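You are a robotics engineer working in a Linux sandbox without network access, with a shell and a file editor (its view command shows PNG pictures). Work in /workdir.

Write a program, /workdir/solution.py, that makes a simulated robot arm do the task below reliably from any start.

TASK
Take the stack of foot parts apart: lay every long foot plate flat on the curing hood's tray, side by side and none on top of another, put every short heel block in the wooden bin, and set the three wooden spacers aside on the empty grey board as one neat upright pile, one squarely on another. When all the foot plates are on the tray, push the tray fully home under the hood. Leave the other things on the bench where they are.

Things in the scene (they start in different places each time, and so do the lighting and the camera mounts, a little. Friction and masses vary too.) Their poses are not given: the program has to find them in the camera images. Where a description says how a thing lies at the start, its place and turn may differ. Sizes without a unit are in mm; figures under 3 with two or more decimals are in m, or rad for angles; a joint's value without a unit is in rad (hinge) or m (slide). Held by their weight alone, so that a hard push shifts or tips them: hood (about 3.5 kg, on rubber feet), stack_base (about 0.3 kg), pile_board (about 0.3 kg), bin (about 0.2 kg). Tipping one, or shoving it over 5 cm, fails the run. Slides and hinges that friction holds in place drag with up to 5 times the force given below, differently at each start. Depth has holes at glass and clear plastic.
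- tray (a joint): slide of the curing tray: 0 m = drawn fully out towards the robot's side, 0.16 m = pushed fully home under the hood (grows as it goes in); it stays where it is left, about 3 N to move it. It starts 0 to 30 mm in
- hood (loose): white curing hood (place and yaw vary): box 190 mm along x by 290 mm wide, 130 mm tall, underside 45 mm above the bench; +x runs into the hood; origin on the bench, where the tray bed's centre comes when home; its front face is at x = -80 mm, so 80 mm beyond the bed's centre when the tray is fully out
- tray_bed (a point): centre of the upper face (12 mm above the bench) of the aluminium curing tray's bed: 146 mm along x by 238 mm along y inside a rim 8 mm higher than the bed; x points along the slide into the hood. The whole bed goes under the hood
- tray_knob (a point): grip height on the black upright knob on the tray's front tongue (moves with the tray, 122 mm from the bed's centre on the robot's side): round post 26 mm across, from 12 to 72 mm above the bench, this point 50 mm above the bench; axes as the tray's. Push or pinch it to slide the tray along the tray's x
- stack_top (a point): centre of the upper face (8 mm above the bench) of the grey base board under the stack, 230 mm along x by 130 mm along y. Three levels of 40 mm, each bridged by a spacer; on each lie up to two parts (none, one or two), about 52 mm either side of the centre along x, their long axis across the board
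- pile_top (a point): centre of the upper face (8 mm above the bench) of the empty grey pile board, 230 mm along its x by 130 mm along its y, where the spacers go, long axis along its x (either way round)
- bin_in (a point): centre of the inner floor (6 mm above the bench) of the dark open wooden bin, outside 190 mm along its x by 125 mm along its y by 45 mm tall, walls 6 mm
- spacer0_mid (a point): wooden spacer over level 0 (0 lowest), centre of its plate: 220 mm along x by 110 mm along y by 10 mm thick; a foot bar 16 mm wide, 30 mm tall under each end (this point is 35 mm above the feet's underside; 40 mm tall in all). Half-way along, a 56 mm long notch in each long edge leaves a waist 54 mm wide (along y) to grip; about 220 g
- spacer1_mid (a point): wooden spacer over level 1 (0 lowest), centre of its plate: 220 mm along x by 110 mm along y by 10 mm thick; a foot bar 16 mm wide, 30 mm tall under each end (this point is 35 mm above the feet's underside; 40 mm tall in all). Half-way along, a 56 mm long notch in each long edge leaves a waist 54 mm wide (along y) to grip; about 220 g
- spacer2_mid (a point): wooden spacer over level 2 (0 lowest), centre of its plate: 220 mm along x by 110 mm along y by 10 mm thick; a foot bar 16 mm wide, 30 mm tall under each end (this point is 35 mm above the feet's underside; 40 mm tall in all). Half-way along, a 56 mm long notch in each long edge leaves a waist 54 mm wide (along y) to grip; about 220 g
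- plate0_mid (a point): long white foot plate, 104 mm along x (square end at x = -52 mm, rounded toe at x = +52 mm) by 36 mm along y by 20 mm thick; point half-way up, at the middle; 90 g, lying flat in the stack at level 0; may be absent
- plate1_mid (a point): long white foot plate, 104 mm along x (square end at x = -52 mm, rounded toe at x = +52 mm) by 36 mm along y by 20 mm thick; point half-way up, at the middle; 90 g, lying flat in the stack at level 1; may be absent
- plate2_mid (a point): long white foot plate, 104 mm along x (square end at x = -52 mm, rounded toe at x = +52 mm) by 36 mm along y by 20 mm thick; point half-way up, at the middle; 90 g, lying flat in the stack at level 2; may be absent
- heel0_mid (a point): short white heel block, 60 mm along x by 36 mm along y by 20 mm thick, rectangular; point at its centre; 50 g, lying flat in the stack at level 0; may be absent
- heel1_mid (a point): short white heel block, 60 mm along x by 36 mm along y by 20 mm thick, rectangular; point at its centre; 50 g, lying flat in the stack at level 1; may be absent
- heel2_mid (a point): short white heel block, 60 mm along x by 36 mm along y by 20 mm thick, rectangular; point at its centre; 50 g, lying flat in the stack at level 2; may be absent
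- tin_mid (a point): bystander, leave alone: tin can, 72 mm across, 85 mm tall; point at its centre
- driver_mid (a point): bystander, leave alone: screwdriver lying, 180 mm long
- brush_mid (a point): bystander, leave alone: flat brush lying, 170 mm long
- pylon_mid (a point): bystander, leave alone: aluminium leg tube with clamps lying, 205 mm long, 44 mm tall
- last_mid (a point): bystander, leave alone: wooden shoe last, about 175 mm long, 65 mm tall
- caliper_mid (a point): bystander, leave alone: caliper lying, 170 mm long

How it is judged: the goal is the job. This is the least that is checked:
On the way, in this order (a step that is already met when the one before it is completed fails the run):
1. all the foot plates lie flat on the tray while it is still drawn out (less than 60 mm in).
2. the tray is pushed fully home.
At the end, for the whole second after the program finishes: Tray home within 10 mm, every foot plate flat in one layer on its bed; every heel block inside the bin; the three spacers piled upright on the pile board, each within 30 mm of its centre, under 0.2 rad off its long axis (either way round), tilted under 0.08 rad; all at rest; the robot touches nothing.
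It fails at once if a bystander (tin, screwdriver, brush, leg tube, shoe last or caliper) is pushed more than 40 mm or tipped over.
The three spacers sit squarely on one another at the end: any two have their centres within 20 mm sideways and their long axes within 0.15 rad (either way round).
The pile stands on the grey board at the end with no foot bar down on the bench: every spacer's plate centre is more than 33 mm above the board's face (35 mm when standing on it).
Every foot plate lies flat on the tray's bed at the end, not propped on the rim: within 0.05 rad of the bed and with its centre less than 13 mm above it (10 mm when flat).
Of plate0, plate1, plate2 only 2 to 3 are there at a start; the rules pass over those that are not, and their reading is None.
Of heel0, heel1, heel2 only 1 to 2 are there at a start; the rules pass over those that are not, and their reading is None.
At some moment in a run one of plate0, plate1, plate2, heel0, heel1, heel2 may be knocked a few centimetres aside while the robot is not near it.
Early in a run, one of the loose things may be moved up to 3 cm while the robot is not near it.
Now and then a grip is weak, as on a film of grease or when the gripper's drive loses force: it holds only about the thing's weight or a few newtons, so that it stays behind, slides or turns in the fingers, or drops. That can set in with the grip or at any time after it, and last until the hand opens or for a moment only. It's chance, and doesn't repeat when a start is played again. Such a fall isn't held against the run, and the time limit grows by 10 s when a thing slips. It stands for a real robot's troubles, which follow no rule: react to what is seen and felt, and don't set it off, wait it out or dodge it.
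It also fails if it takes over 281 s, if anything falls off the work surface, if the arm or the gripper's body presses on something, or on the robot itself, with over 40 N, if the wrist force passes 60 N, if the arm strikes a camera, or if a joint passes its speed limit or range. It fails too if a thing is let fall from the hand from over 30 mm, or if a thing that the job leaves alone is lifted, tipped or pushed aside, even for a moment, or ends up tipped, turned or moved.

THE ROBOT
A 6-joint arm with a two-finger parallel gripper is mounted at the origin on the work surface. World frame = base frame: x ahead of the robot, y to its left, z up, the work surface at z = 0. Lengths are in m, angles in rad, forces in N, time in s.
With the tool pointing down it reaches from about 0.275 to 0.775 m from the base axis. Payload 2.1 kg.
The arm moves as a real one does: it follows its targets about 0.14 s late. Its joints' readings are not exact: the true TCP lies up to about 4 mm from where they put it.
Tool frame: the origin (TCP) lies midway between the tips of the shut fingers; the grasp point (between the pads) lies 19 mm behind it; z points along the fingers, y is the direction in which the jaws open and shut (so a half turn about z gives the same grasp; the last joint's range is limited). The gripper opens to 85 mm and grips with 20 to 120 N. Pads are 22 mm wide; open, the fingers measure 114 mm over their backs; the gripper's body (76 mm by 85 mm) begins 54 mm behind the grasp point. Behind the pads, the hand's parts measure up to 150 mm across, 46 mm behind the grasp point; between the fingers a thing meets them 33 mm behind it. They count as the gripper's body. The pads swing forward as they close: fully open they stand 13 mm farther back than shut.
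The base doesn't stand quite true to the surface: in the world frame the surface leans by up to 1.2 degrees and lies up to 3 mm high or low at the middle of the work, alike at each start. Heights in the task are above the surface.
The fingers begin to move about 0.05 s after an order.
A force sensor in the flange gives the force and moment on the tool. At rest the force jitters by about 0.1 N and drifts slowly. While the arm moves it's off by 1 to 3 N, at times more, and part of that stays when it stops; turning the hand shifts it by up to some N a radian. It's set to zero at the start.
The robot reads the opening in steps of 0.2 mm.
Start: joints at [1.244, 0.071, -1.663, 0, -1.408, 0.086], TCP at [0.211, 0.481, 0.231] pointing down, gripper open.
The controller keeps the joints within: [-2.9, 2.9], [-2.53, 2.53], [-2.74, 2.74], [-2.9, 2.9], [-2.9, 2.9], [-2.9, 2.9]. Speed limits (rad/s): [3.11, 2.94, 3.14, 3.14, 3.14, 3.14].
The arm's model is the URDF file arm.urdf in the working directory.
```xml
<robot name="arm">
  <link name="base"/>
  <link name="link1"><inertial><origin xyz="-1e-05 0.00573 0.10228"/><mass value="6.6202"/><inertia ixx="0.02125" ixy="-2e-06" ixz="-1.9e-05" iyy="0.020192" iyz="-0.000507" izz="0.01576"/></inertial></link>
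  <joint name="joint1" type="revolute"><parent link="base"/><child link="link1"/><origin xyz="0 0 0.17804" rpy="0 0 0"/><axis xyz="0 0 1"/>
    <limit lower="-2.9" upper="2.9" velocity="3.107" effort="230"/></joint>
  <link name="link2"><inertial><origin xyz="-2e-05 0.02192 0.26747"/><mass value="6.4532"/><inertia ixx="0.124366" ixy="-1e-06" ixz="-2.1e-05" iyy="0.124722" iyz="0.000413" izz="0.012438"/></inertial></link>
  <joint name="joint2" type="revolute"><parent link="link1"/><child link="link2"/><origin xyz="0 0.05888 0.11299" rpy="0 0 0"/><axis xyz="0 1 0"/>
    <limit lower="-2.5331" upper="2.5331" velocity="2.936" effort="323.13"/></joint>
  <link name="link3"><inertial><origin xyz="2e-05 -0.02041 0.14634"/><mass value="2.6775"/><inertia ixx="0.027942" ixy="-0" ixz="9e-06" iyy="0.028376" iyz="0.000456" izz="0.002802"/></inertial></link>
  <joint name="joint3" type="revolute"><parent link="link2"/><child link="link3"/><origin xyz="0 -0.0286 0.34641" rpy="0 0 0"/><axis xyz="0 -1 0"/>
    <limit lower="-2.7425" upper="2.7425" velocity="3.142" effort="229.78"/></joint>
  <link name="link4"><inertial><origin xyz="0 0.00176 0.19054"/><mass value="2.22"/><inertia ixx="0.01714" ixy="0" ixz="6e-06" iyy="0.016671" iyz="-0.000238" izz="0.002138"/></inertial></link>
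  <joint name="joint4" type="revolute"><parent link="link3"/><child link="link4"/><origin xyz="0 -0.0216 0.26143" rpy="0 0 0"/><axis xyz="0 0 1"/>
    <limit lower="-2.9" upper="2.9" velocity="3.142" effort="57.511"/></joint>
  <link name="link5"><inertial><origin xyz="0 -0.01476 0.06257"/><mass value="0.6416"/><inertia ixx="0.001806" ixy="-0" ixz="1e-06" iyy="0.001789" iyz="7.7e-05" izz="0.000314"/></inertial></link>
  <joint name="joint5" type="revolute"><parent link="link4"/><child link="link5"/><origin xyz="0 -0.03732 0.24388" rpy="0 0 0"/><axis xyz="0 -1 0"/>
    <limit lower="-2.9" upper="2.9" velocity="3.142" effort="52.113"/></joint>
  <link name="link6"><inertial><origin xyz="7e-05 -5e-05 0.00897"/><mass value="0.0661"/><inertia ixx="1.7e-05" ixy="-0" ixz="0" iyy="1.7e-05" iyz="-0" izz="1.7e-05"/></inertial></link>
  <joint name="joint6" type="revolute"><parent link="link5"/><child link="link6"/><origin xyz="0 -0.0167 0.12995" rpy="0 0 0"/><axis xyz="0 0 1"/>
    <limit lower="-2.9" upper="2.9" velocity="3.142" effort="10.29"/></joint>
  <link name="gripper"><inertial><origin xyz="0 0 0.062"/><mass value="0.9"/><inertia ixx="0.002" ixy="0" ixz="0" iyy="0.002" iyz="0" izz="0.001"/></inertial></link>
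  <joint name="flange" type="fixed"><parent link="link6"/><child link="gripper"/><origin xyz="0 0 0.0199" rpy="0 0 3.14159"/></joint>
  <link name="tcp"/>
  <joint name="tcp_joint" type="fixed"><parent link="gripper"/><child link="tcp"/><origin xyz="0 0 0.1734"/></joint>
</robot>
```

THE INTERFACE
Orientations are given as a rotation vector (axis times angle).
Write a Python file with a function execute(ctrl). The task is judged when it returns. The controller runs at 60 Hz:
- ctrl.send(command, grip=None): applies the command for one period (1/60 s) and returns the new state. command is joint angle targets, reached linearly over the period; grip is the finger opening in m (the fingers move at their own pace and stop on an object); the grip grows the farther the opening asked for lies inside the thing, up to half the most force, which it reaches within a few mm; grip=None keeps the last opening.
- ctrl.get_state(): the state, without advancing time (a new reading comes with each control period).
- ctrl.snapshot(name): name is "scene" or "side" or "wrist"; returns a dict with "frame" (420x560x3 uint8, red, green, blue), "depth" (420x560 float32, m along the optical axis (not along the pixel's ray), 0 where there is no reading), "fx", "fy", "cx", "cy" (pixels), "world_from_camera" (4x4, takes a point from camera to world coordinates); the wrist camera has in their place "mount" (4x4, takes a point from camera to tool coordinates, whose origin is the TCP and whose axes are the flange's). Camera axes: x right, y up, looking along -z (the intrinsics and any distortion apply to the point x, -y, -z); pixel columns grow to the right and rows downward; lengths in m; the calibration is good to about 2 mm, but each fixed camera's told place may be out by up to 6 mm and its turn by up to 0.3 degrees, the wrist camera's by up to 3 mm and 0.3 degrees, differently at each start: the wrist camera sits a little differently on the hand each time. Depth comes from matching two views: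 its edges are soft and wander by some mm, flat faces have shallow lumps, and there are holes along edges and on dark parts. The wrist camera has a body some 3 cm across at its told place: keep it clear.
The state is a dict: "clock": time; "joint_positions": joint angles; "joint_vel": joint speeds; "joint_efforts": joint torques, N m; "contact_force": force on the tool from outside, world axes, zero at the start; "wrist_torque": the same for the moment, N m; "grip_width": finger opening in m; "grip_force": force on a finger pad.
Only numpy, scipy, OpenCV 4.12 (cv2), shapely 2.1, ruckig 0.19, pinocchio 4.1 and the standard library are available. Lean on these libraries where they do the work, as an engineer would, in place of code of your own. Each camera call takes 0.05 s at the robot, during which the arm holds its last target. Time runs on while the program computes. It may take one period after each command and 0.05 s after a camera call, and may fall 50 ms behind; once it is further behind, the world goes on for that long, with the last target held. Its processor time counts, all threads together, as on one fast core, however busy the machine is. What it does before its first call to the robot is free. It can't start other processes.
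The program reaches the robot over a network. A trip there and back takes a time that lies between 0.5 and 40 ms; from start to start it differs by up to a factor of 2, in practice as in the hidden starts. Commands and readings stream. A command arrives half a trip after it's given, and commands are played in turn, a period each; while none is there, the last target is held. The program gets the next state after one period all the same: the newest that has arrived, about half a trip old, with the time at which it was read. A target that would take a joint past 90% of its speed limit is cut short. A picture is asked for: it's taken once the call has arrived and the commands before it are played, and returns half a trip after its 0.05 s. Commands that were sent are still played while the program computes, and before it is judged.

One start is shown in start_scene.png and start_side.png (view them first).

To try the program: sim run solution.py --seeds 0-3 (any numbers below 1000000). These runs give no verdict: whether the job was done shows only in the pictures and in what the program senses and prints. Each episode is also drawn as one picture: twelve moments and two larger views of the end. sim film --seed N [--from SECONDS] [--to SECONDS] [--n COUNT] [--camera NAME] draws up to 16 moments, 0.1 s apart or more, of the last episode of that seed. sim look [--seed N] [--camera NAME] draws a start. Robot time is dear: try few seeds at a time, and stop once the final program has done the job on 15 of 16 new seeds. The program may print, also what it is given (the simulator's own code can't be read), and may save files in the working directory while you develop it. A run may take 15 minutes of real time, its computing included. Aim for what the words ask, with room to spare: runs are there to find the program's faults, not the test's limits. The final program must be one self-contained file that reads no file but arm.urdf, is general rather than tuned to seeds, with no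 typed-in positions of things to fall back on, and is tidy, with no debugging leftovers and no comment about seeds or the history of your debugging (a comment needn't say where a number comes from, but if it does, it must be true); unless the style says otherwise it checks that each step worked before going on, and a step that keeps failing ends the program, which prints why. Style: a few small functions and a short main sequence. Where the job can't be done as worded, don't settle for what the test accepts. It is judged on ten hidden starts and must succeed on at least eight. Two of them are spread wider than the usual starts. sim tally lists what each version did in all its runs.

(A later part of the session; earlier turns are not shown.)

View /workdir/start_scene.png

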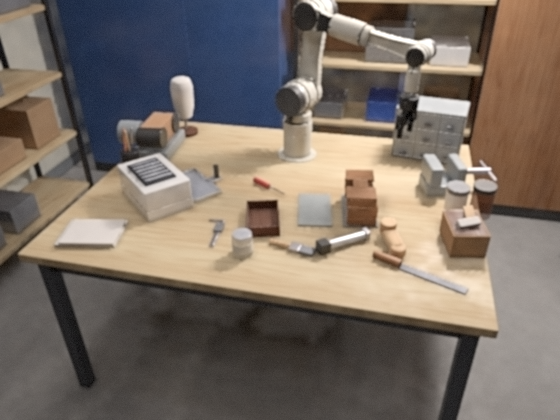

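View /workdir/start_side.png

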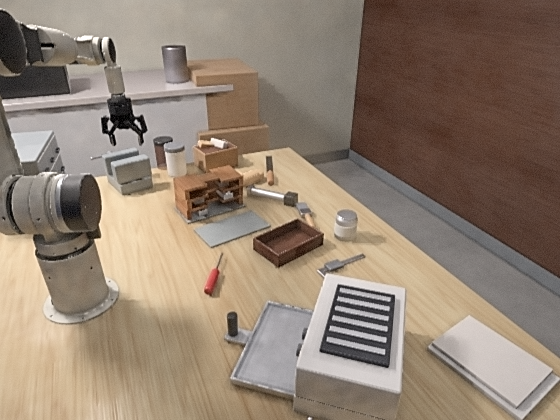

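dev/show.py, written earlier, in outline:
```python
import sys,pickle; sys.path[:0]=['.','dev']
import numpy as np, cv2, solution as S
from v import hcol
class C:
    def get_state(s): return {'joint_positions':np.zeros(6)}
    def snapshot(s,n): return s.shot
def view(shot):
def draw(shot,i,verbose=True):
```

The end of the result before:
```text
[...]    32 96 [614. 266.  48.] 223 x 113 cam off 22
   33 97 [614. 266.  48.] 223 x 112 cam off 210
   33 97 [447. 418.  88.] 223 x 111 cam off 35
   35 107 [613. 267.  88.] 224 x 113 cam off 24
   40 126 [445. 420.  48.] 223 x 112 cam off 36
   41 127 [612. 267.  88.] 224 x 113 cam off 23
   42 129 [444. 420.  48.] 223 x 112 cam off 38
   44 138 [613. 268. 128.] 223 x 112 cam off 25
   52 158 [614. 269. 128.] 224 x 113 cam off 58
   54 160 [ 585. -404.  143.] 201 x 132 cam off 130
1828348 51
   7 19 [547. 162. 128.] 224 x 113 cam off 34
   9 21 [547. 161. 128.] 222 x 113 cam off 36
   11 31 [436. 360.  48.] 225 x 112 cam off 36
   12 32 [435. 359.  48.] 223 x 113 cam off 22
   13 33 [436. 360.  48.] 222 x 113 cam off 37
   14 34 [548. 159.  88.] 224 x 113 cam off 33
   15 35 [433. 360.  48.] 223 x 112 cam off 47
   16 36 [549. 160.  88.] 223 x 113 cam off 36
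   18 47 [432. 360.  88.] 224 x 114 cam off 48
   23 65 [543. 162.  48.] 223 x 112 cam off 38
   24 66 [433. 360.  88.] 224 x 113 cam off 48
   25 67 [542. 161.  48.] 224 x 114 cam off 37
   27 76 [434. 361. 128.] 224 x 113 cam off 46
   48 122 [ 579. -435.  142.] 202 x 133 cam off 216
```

```bash
cd /workdir; python3 dev/show.py data/run_1827482.pkl "[16,17,24,25,26,27]" | awk '$NF!=""' | head -60; python3 dev/show.py data/run_1823948.pkl "[8,11,12,26,27,28]" m2.png | head -40
```

View /workdir/m.png

View /workdir/m2.png

```text
16 [730. 148.  19.] yaw 1.46 tilt 0.01  175 x 43 [0.05]
16 [563. 456.  65.] yaw 2.64 tilt 0.02  58 x 55 [0.35]
16 [499. 283.  48.] yaw 0.27 tilt 0.00  222 x 112 [0.38]
17 [610. -78.  88.] yaw 1.65 tilt 0.01  112 x 44 [0.37]
17 [642. 124.  43.] yaw 1.82 tilt 0.03  117 x 38 [0.32]
17 [569. -83. 108.] yaw 1.65 tilt 0.00  107 x 38 [0.07]
17 [ 418. -307.   17.] yaw 0.85 tilt 0.00  257 x 166 [0.07]
17 [539. 154.  42.] yaw 0.26 tilt 0.05  160 x 16 [0.36]
17 [ 363. -105.   24.] yaw 1.63 tilt 0.24  90 x 22 [0.52]
24 [ 375. -357.   32.] yaw 2.40 tilt 0.01  102 x 37 [0.07]
24 [ 540. -113.   48.] yaw 2.73 tilt 0.03  69 x 33 [0.42]
25 [556. 148.  42.] yaw 0.12 tilt 0.05  192 x 49 [0.36]
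25 [ 420. -308.   17.] yaw 0.84 tilt 0.00  257 x 170 [0.07]
25 [ 375. -358.   32.] yaw 2.44 tilt 0.01  102 x 38 [0.07]
25 [ 363. -104.   24.] yaw 1.66 tilt 0.28  89 x 22 [0.52]
26 [562. 457.  65.] yaw 1.23 tilt 0.01  55 x 55 [0.35]
26 [195. 685.  50.] yaw 0.25 tilt 0.02  124 x 25 [0.]
26 [215. 614. 130.] yaw 0.28 tilt 0.03  139 x 50 [0.]
27 [709. 313.  36.] yaw 2.29 tilt 0.14  210 x 43 [0.09]
27 [730. 146.  19.] yaw 1.47 tilt 0.03  173 x 42 [0.05]
27 [563. 455.  65.] yaw 2.34 tilt 0.03  54 x 53 [0.34]
27 [498. 282.  48.] yaw 0.28 tilt 0.00  222 x 113 [0.39]
27 [578. -31.  48.] yaw 0.18 tilt 0.08  68 x 19 [0.38]
27 [511. -67.  48.] yaw 3.14 tilt 0.06  57 x 25 [0.42]
8 [561. 159.  48.] yaw 2.93 tilt 0.02  127 x 43 [0.4]
8 [477. 119. 107.] yaw 0.29 tilt 0.49  36 x 10 [0.14]
8 [447. 117.  88.] yaw 0.39 tilt 0.02  31 x 21 [0.33]
11 [561. 158.  48.] yaw 2.94 tilt 0.02  127 x 43 [0.4]
12 [612. 446.  64.] yaw 2.09 tilt 0.02  55 x 54 [0.32]
12 [548. 198.  88.] yaw 0.27 tilt 0.00  143 x 110 [0.38]
12 [561. 198. 108.] yaw 1.92 tilt 0.02  58 x 34 [0.07]
12 [463. 170. 108.] yaw 1.84 tilt 0.01  105 x 37 [0.07]
12 [425. 161.  88.] yaw 1.82 tilt 0.01  112 x 44 [0.38]
26 [561. 158.  48.] yaw 2.94 tilt 0.02  132 x 43 [0.39]
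26 [ 363. -247.   72.] yaw 0.55 tilt 0.01  25 x 23 [0.1]
27 [613. 444.  64.] yaw 1.11 tilt 0.03  55 x 54 [0.33]
27 [510. 185.  88.] yaw 0.28 tilt 0.00  223 x 113 [0.38]
27 [331. 421.  43.] yaw 0.37 tilt 0.22  144 x 16 [0.39]
```

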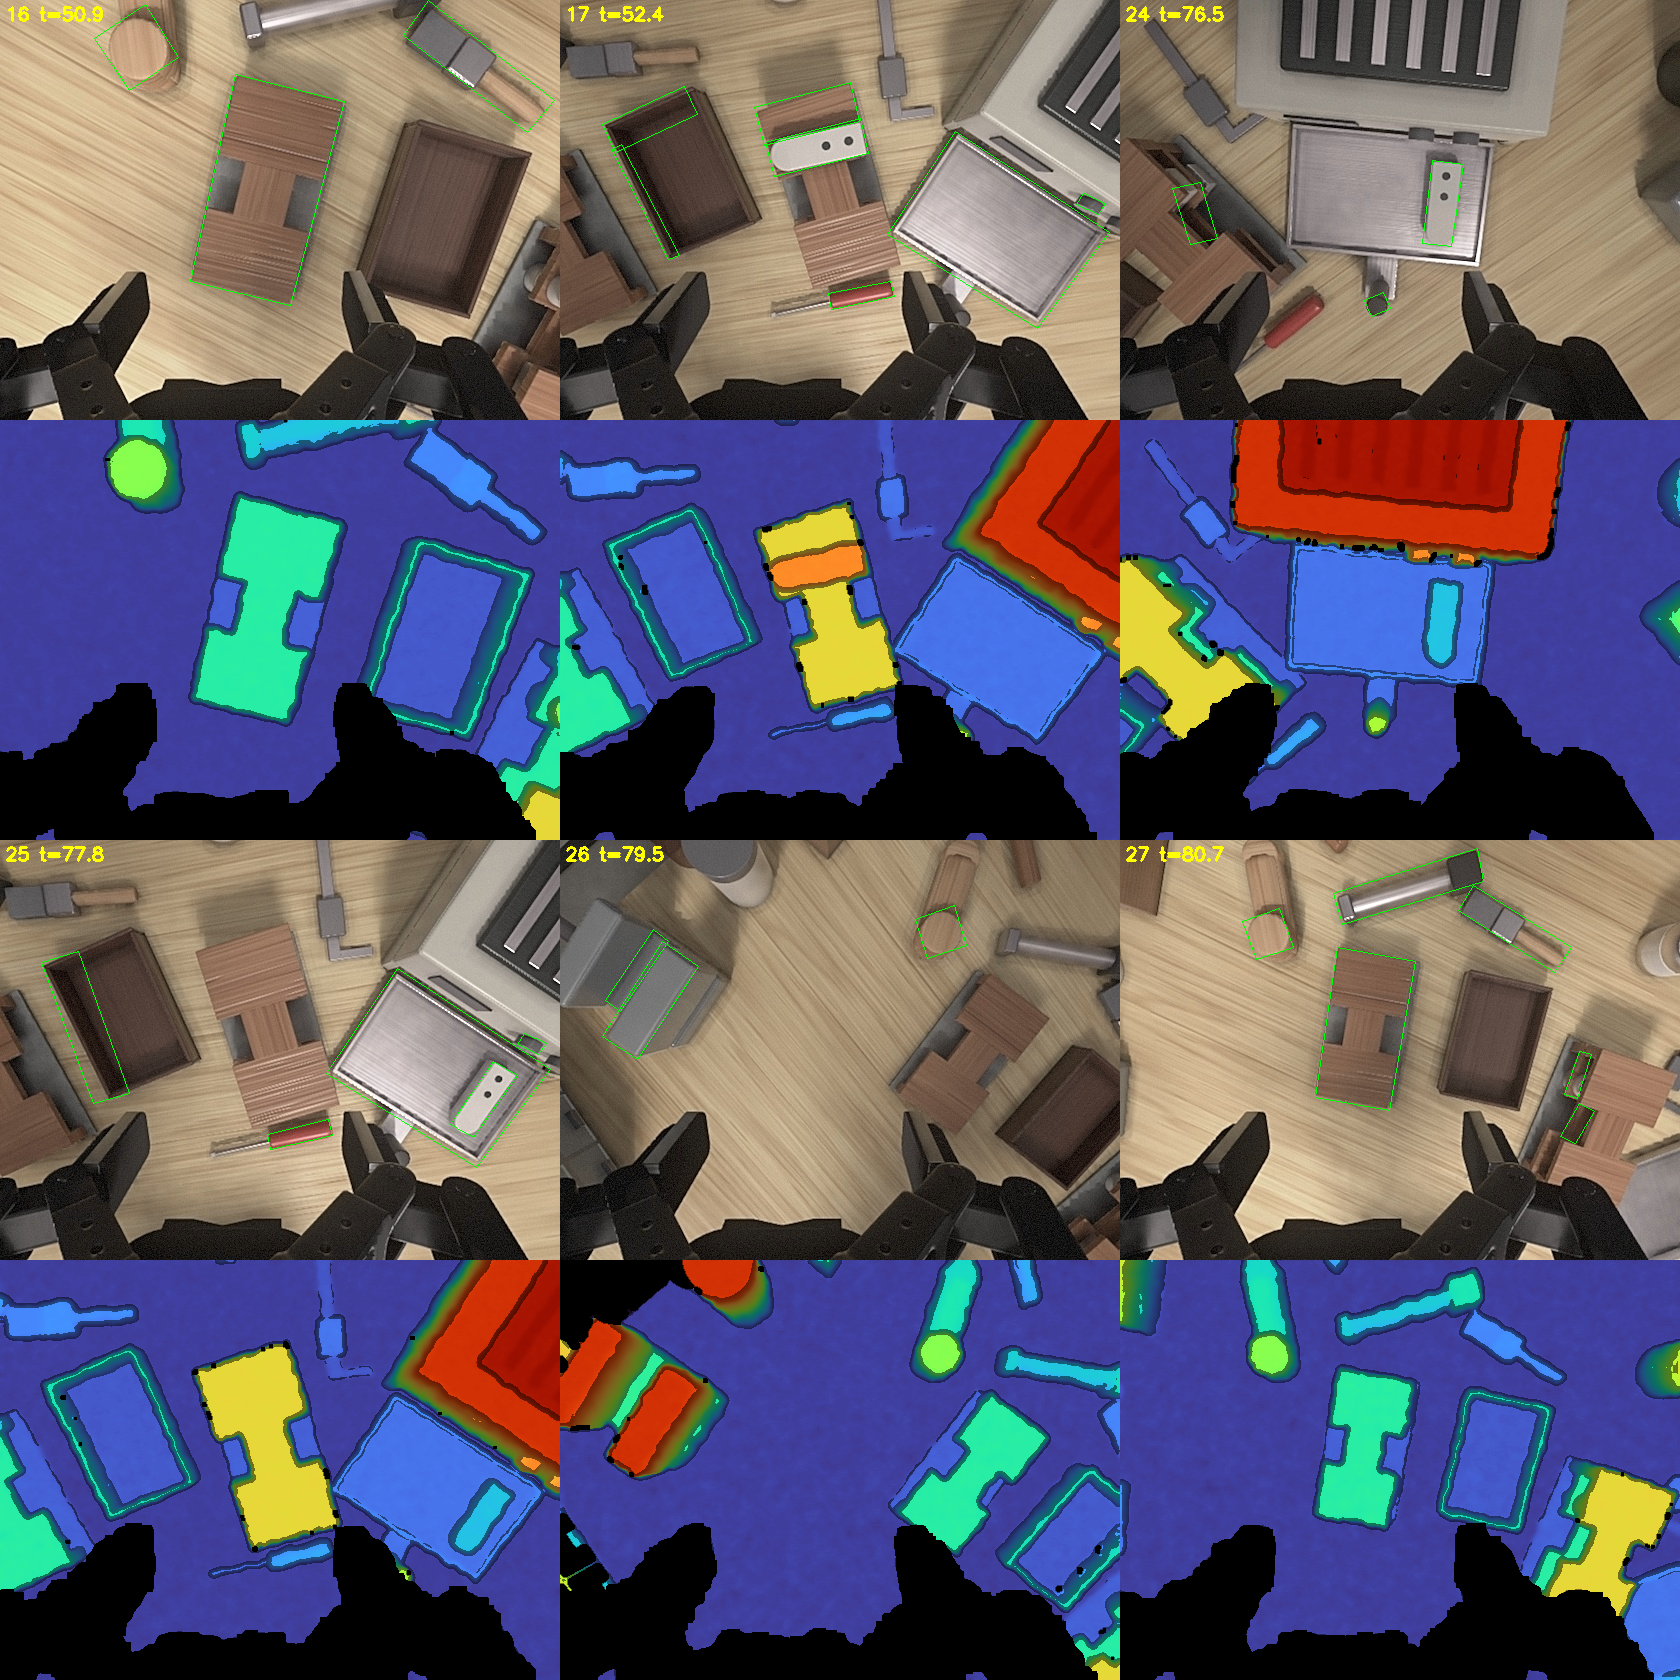

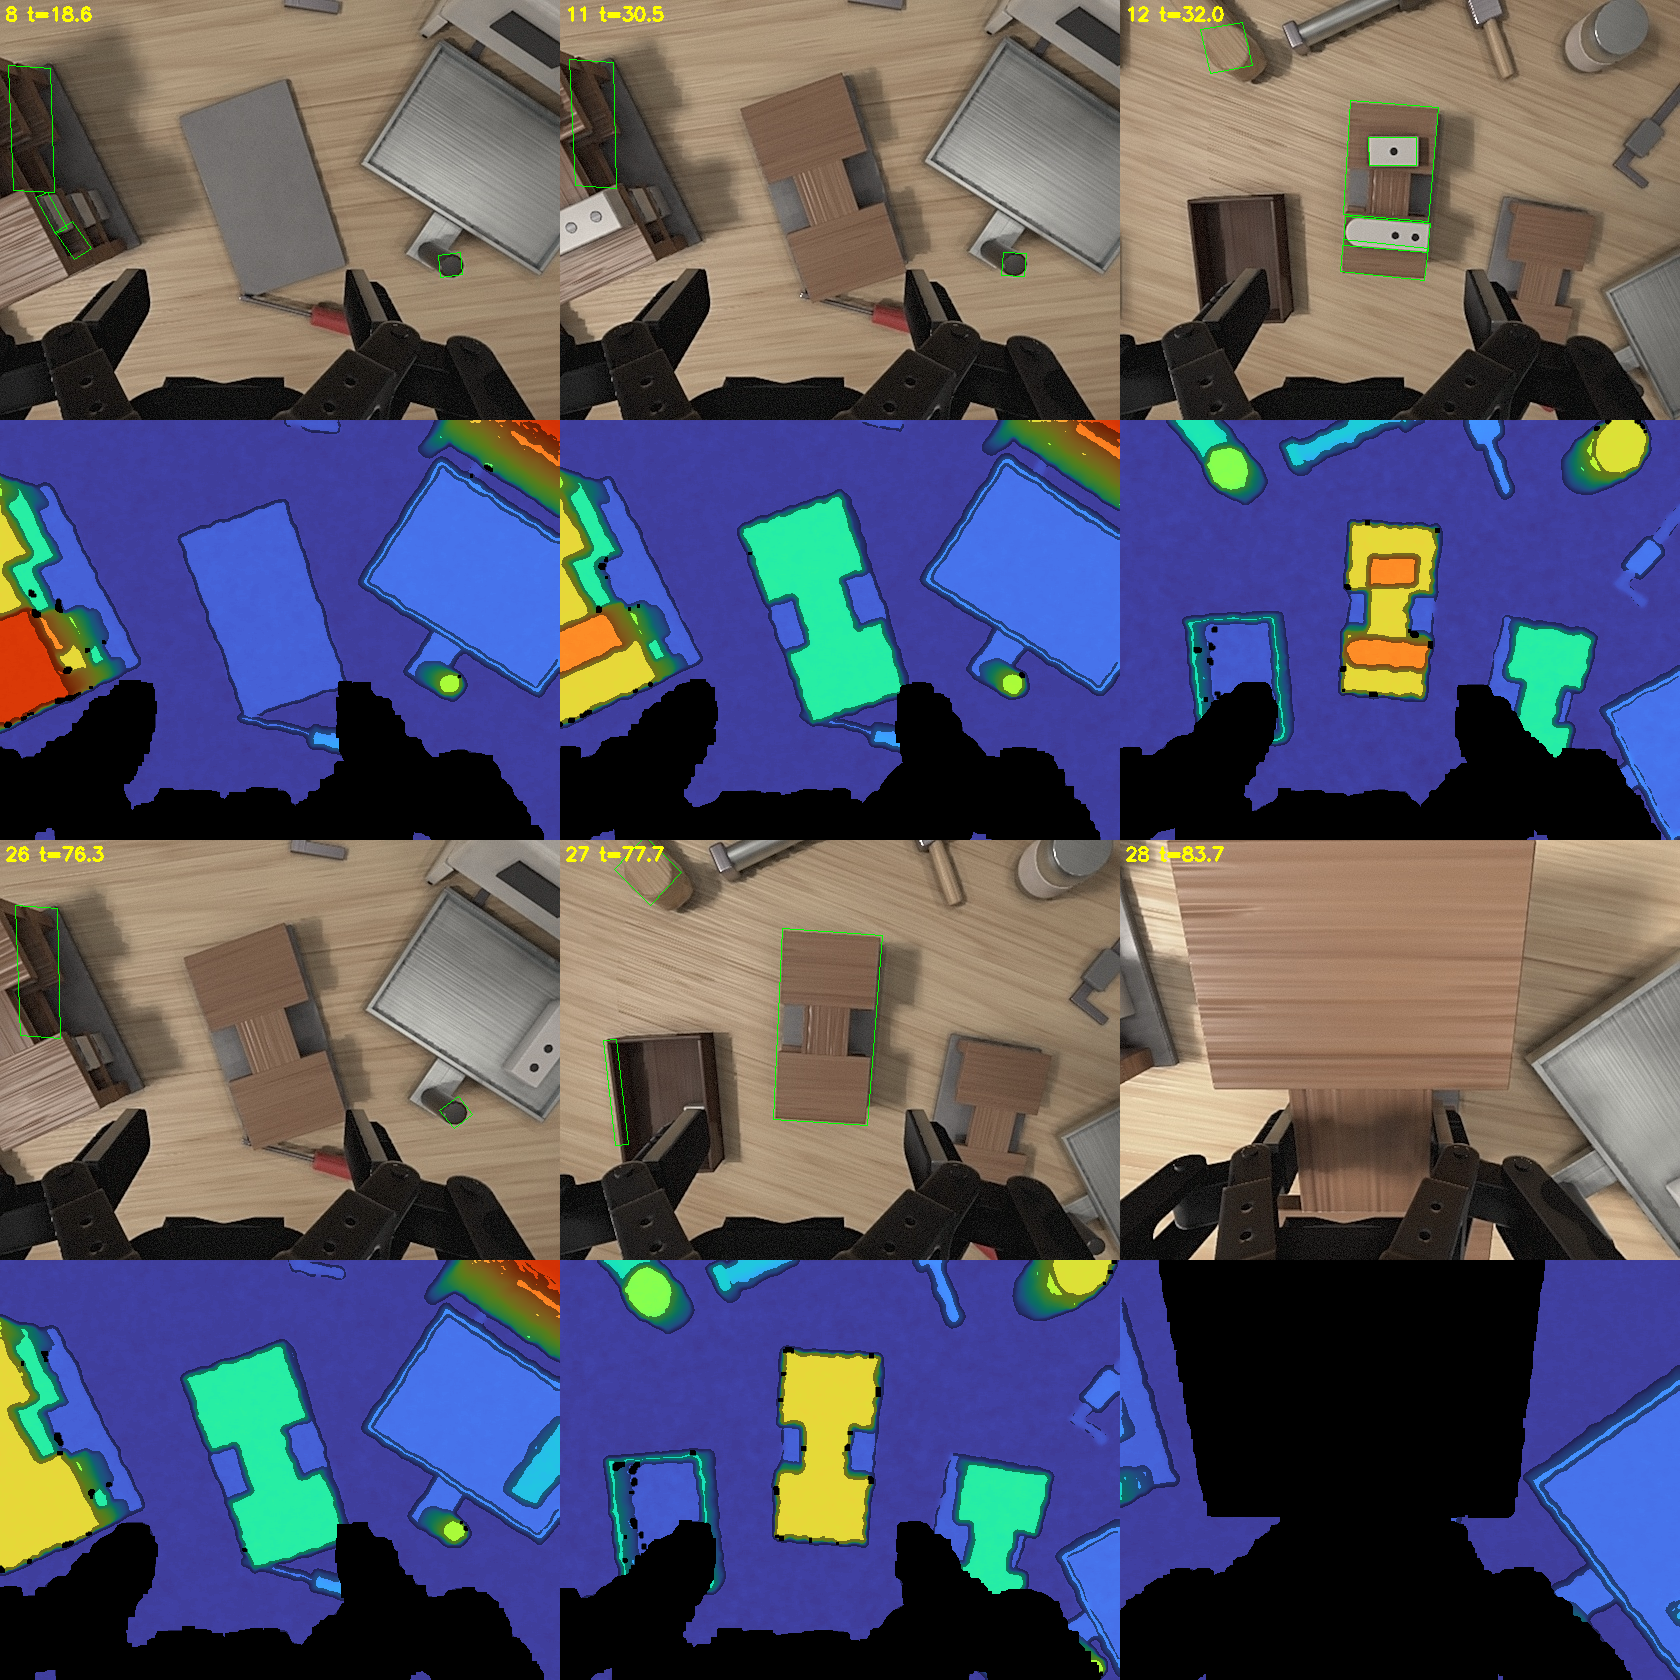

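```bash
cd /workdir; python3 dev/show.py data/run_1832388.pkl "[0,9,22,26,28,47]" >/dev/null; cat > dev/tr.py <<'E'
import sys; sys.path[:0]=['.','dev']
from show import *
def plot(log,t0,t1,W=1600,H=300):
    im=np.full((H,W,3),255,np.uint8); L=log[(log[:,0]>=t0)&(log[:,0]<=t1)]
    x=((L[:,0]-t0)/(t1-t0)*W)
    for v in range(-20,30,10): cv2.line(im,(0,int(H/2-v*6)),(W,int(H/2-v*6)),(220,220,220))
    for t in range(int(t0)+1,int(t1)+1): cv2.putText(im,str(t),(int((t-t0)/(t1-t0)*W),H-3),0,.35,(0,0,0))
    for y,c in ((L[:,4],(0,0,255)),(L[:,5],(0,160,0)),(L[:,6],(255,0,0)),(L[:,1]*250,(0,0,0)),(L[:,2]/3,(255,0,255))):
        cv2.polylines(im,[np.c_[x,H/2-y*6].astype(np.int32)],False,c)
    return im
if __name__=='__main__':
    ims=[]
    for a in sys.argv[1:]:
        f,t0,t1=a.split(':'); ims.append(plot(pickle.load(open(f'data/run_{f}.pkl','rb'))[1],float(t0),float(t1)))
    cv2.imwrite('m2.png',np.vstack(ims))
E
python3 dev/tr.py 1827482:8:24 1827482:28:50 1827482:86:98 1828348:9:19 1832388:144:176
```

View /workdir/m.png

View /workdir/m2.png

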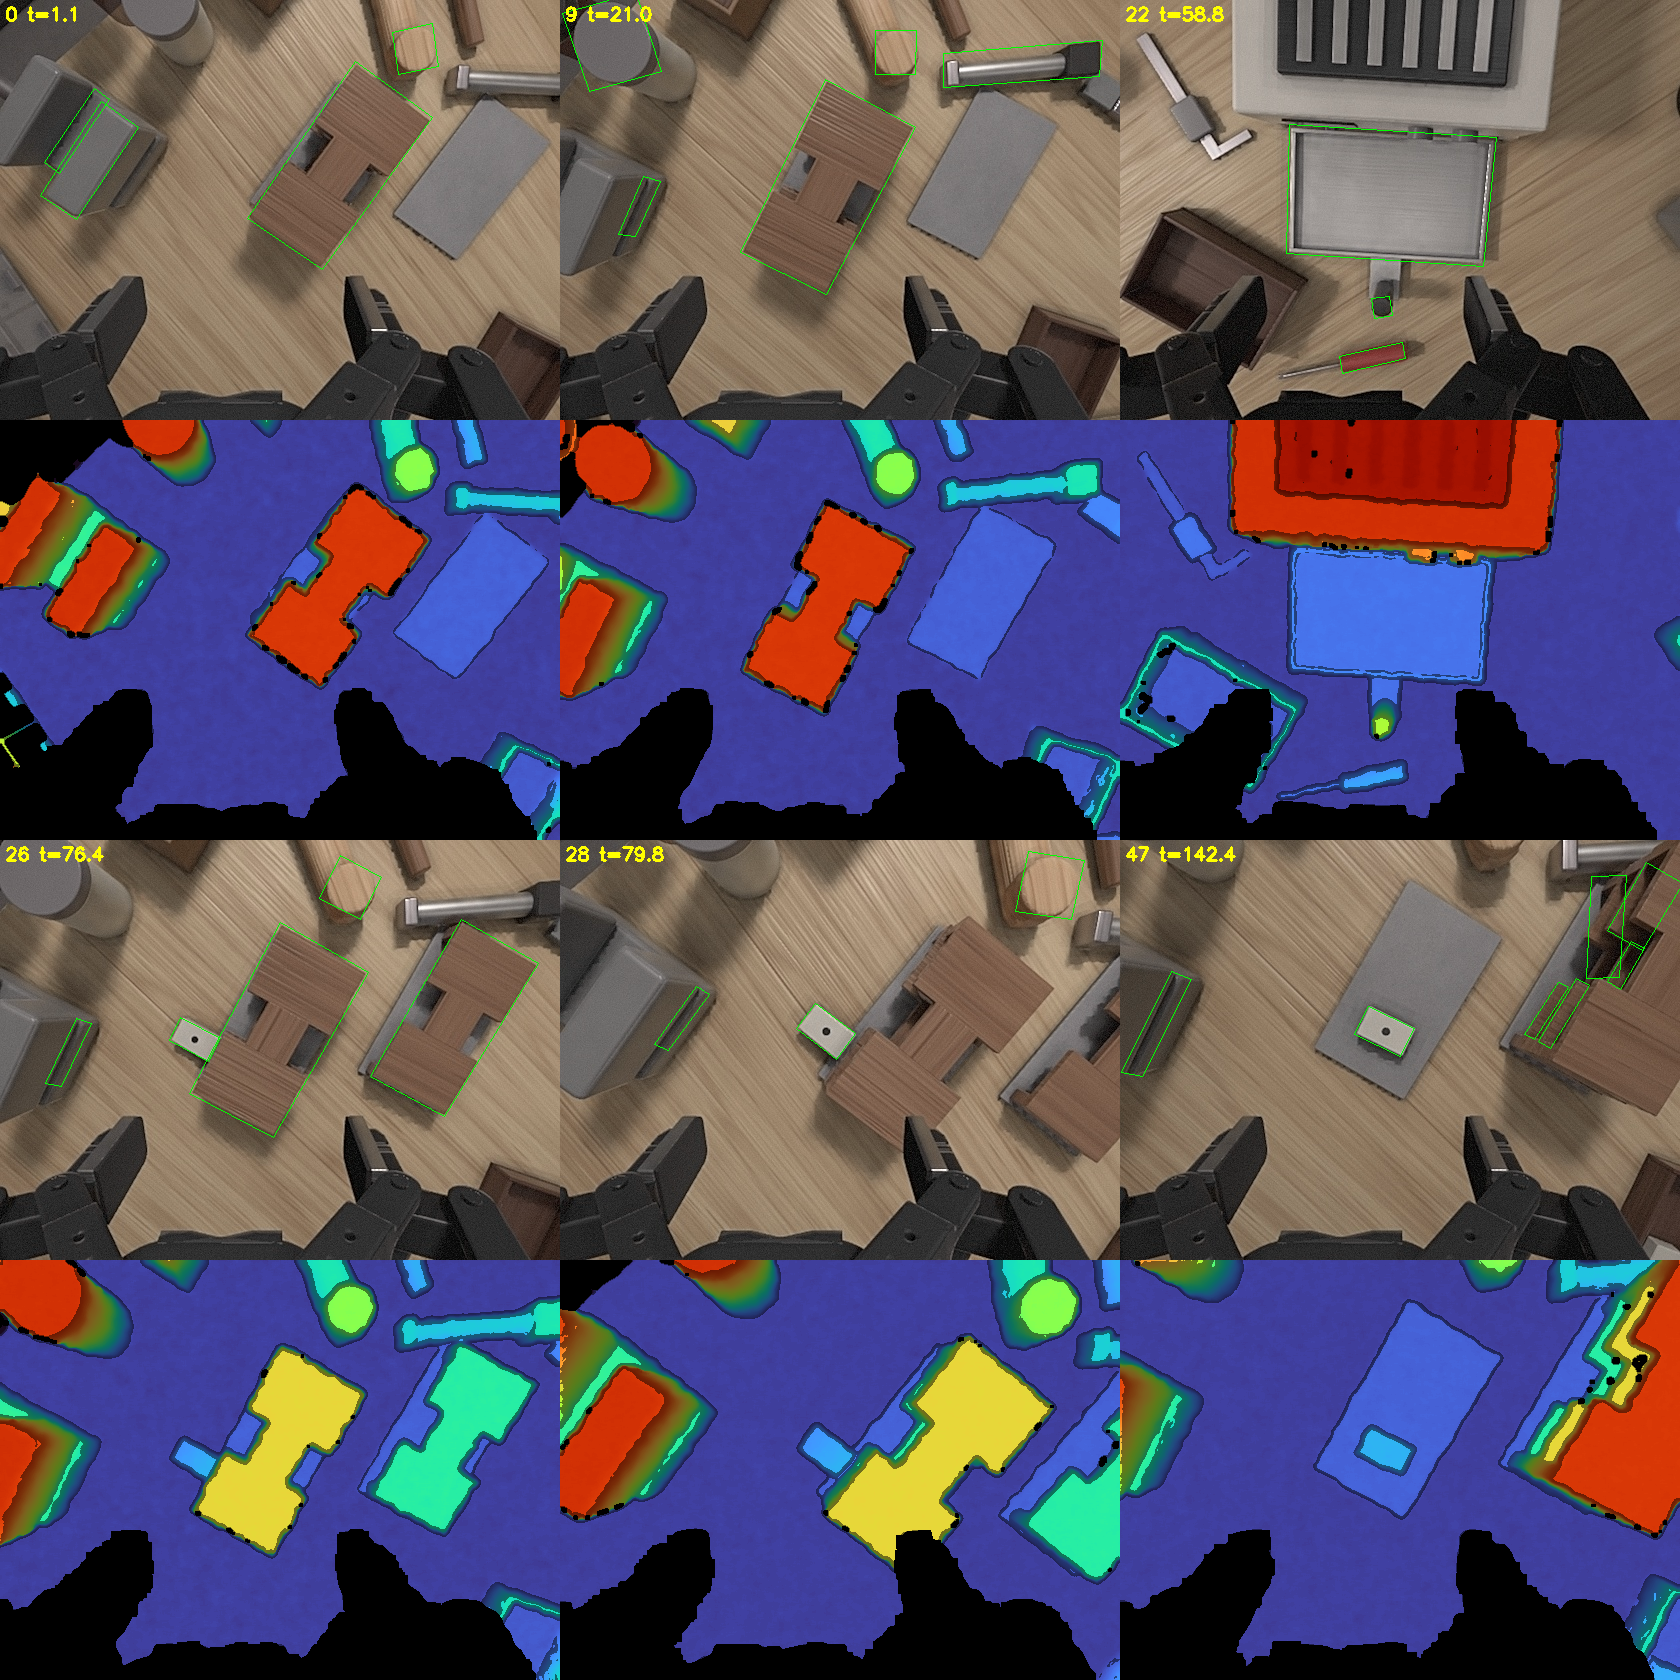

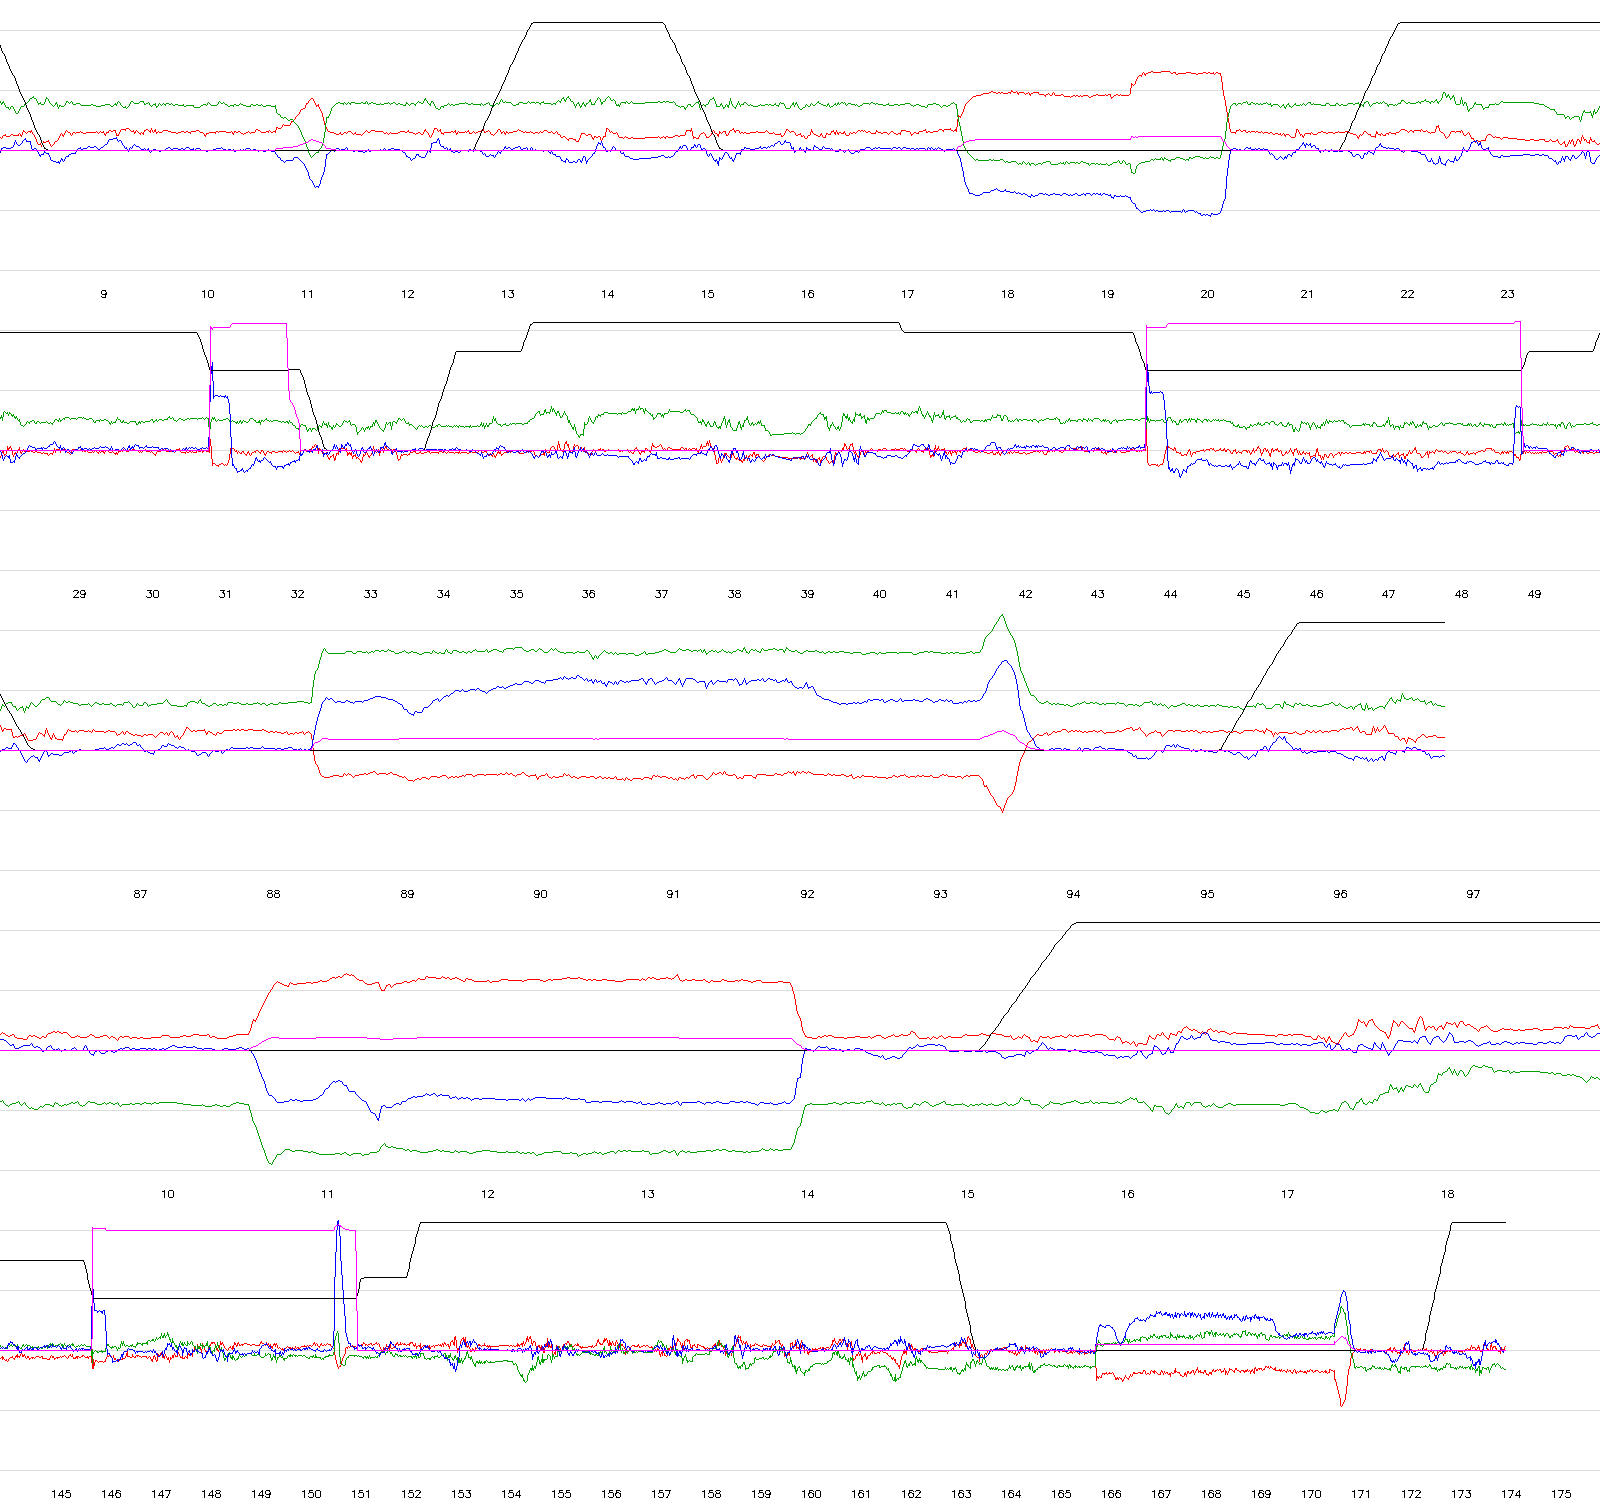

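```bash
cd /workdir; python3 - <<'E'
import sys; sys.path[:0]=['.','dev']
from show import *
for f,h in (('1827482',(.545,-.415,-.74)),('1828348',(.57,-.43,-.66)),('1832388',(.57,-.39,-.66)),('1823948',(.58,-.425,-.66))):
    shots,log=load(f'data/run_{f}.pkl'); print(f)
    g=S.frame(h[0],h[1],0,h[2])
    for i,s in enumerate(shots):
        if s['state']['grip_width']<.08 or i<5: continue
        T=R.fk(s['state']['joint_positions'])
        if S.apart(T,g@S.frame(-.17))<.03:
            v,T=view(s); hood=S.match(v.points,'hood',g,.04,np.arange(-.1,.1,.005),.002)
            k=S.match(v.points,'knob',hood@S.frame(-.2),.1,[0],.002)
            print(i,'%.0f'%s['state']['clock'],np.round(S.local(g,hood[:3,3])*1e3),round(S.heading(hood),3),np.round(S.local(hood,k[:3,3])*1e3+[282,0,0],1))
E
python3 dev/show.py data/run_1832388.pkl "[7,9,23,24,26,33]" >/dev/null
```

View /workdir/m.png

```text
1827482
5 8 [ 1. -1.  0.] -0.73 [12.4 -3.2  0. ]
6 14 [ 1. -1.  0.] -0.725 [12.6 -0.1  0. ]
7 23 [-4. -1.  0.] -0.72 [1.3 1.  0. ]
18 54 [-4. -1.  0.] -0.73 [-0.2 -1.1  0. ]
21 63 [-4. -1.  0.] -0.73 [ 1.1 -2.6  0. ]
24 76 [-4. -4.  0.] -0.735 [ 1.3 -0.2  0. ]
31 85 [-4. -1.  0.] -0.73 [ 1.1 -2.6  0. ]
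32 97 [-4. -1.  0.] -0.735 [161.2  -1.2   0. ]
1828348
5 8 [-2. -1.  0.] -0.685 [26.4 -1.5  0. ]
6 17 [-10.   3.   0.] -0.67 [2.4 0.7 0. ]
19 49 [-8.  1.  0.] -0.685 [ 0.8 -1.8  0. ]
22 63 [-8.  1.  0.] -0.68 [ 0.8 -1.4  0. ]
28 78 [-9. -2.  0.] -0.685 [1.1 1.  0. ]
31 92 [-8.  1.  0.] -0.68 [ 0.8 -1.4  0. ]
41 113 [-8.  1.  0.] -0.68 [ 2.4 -0.1  0. ]
49 123 [-8.  1.  0.] -0.675 [2.4 0.3 0. ]
50 134 [-8.  1.  0.] -0.685 [160.1  -0.8   0. ]
1832388
5 8 [ 1. -2.  0.] -0.645 [29.2  0.3  0. ]
6 16 [ 1. -2.  0.] -0.65 [-1.2 -2.9  0. ]
22 59 [ 1. -2.  0.] -0.65 [-1.2 -2.9  0. ]
25 74 [ 1. -2.  0.] -0.65 [-1.2 -2.9  0. ]
36 109 [ 1. -4.  0.] -0.65 [-0.8 -0.1  0. ]
39 124 [ 1. -2.  0.] -0.65 [ 0.4 -1.7  0. ]
56 163 [ 1. -2.  0.] -0.65 [-1.2 -2.9  0. ]
57 174 [ 1. -2.  0.] -0.66 [158.8  -1.1   0. ]
1823948
5 8 [ 1. -4.  0.] -0.7 [11.1  0.4  0. ]
6 16 [ 1. -4.  0.] -0.7 [ 1.1 -0.2  0. ]
13 34 [-0. -3.  0.] -0.705 [ 2.4 -2.1  0. ]
21 60 [-0. -3.  0.] -0.705 [ 0.9 -3.4  0. ]
24 73 [ 1. -4.  0.] -0.7 [ 1.1 -0.2  0. ]
```

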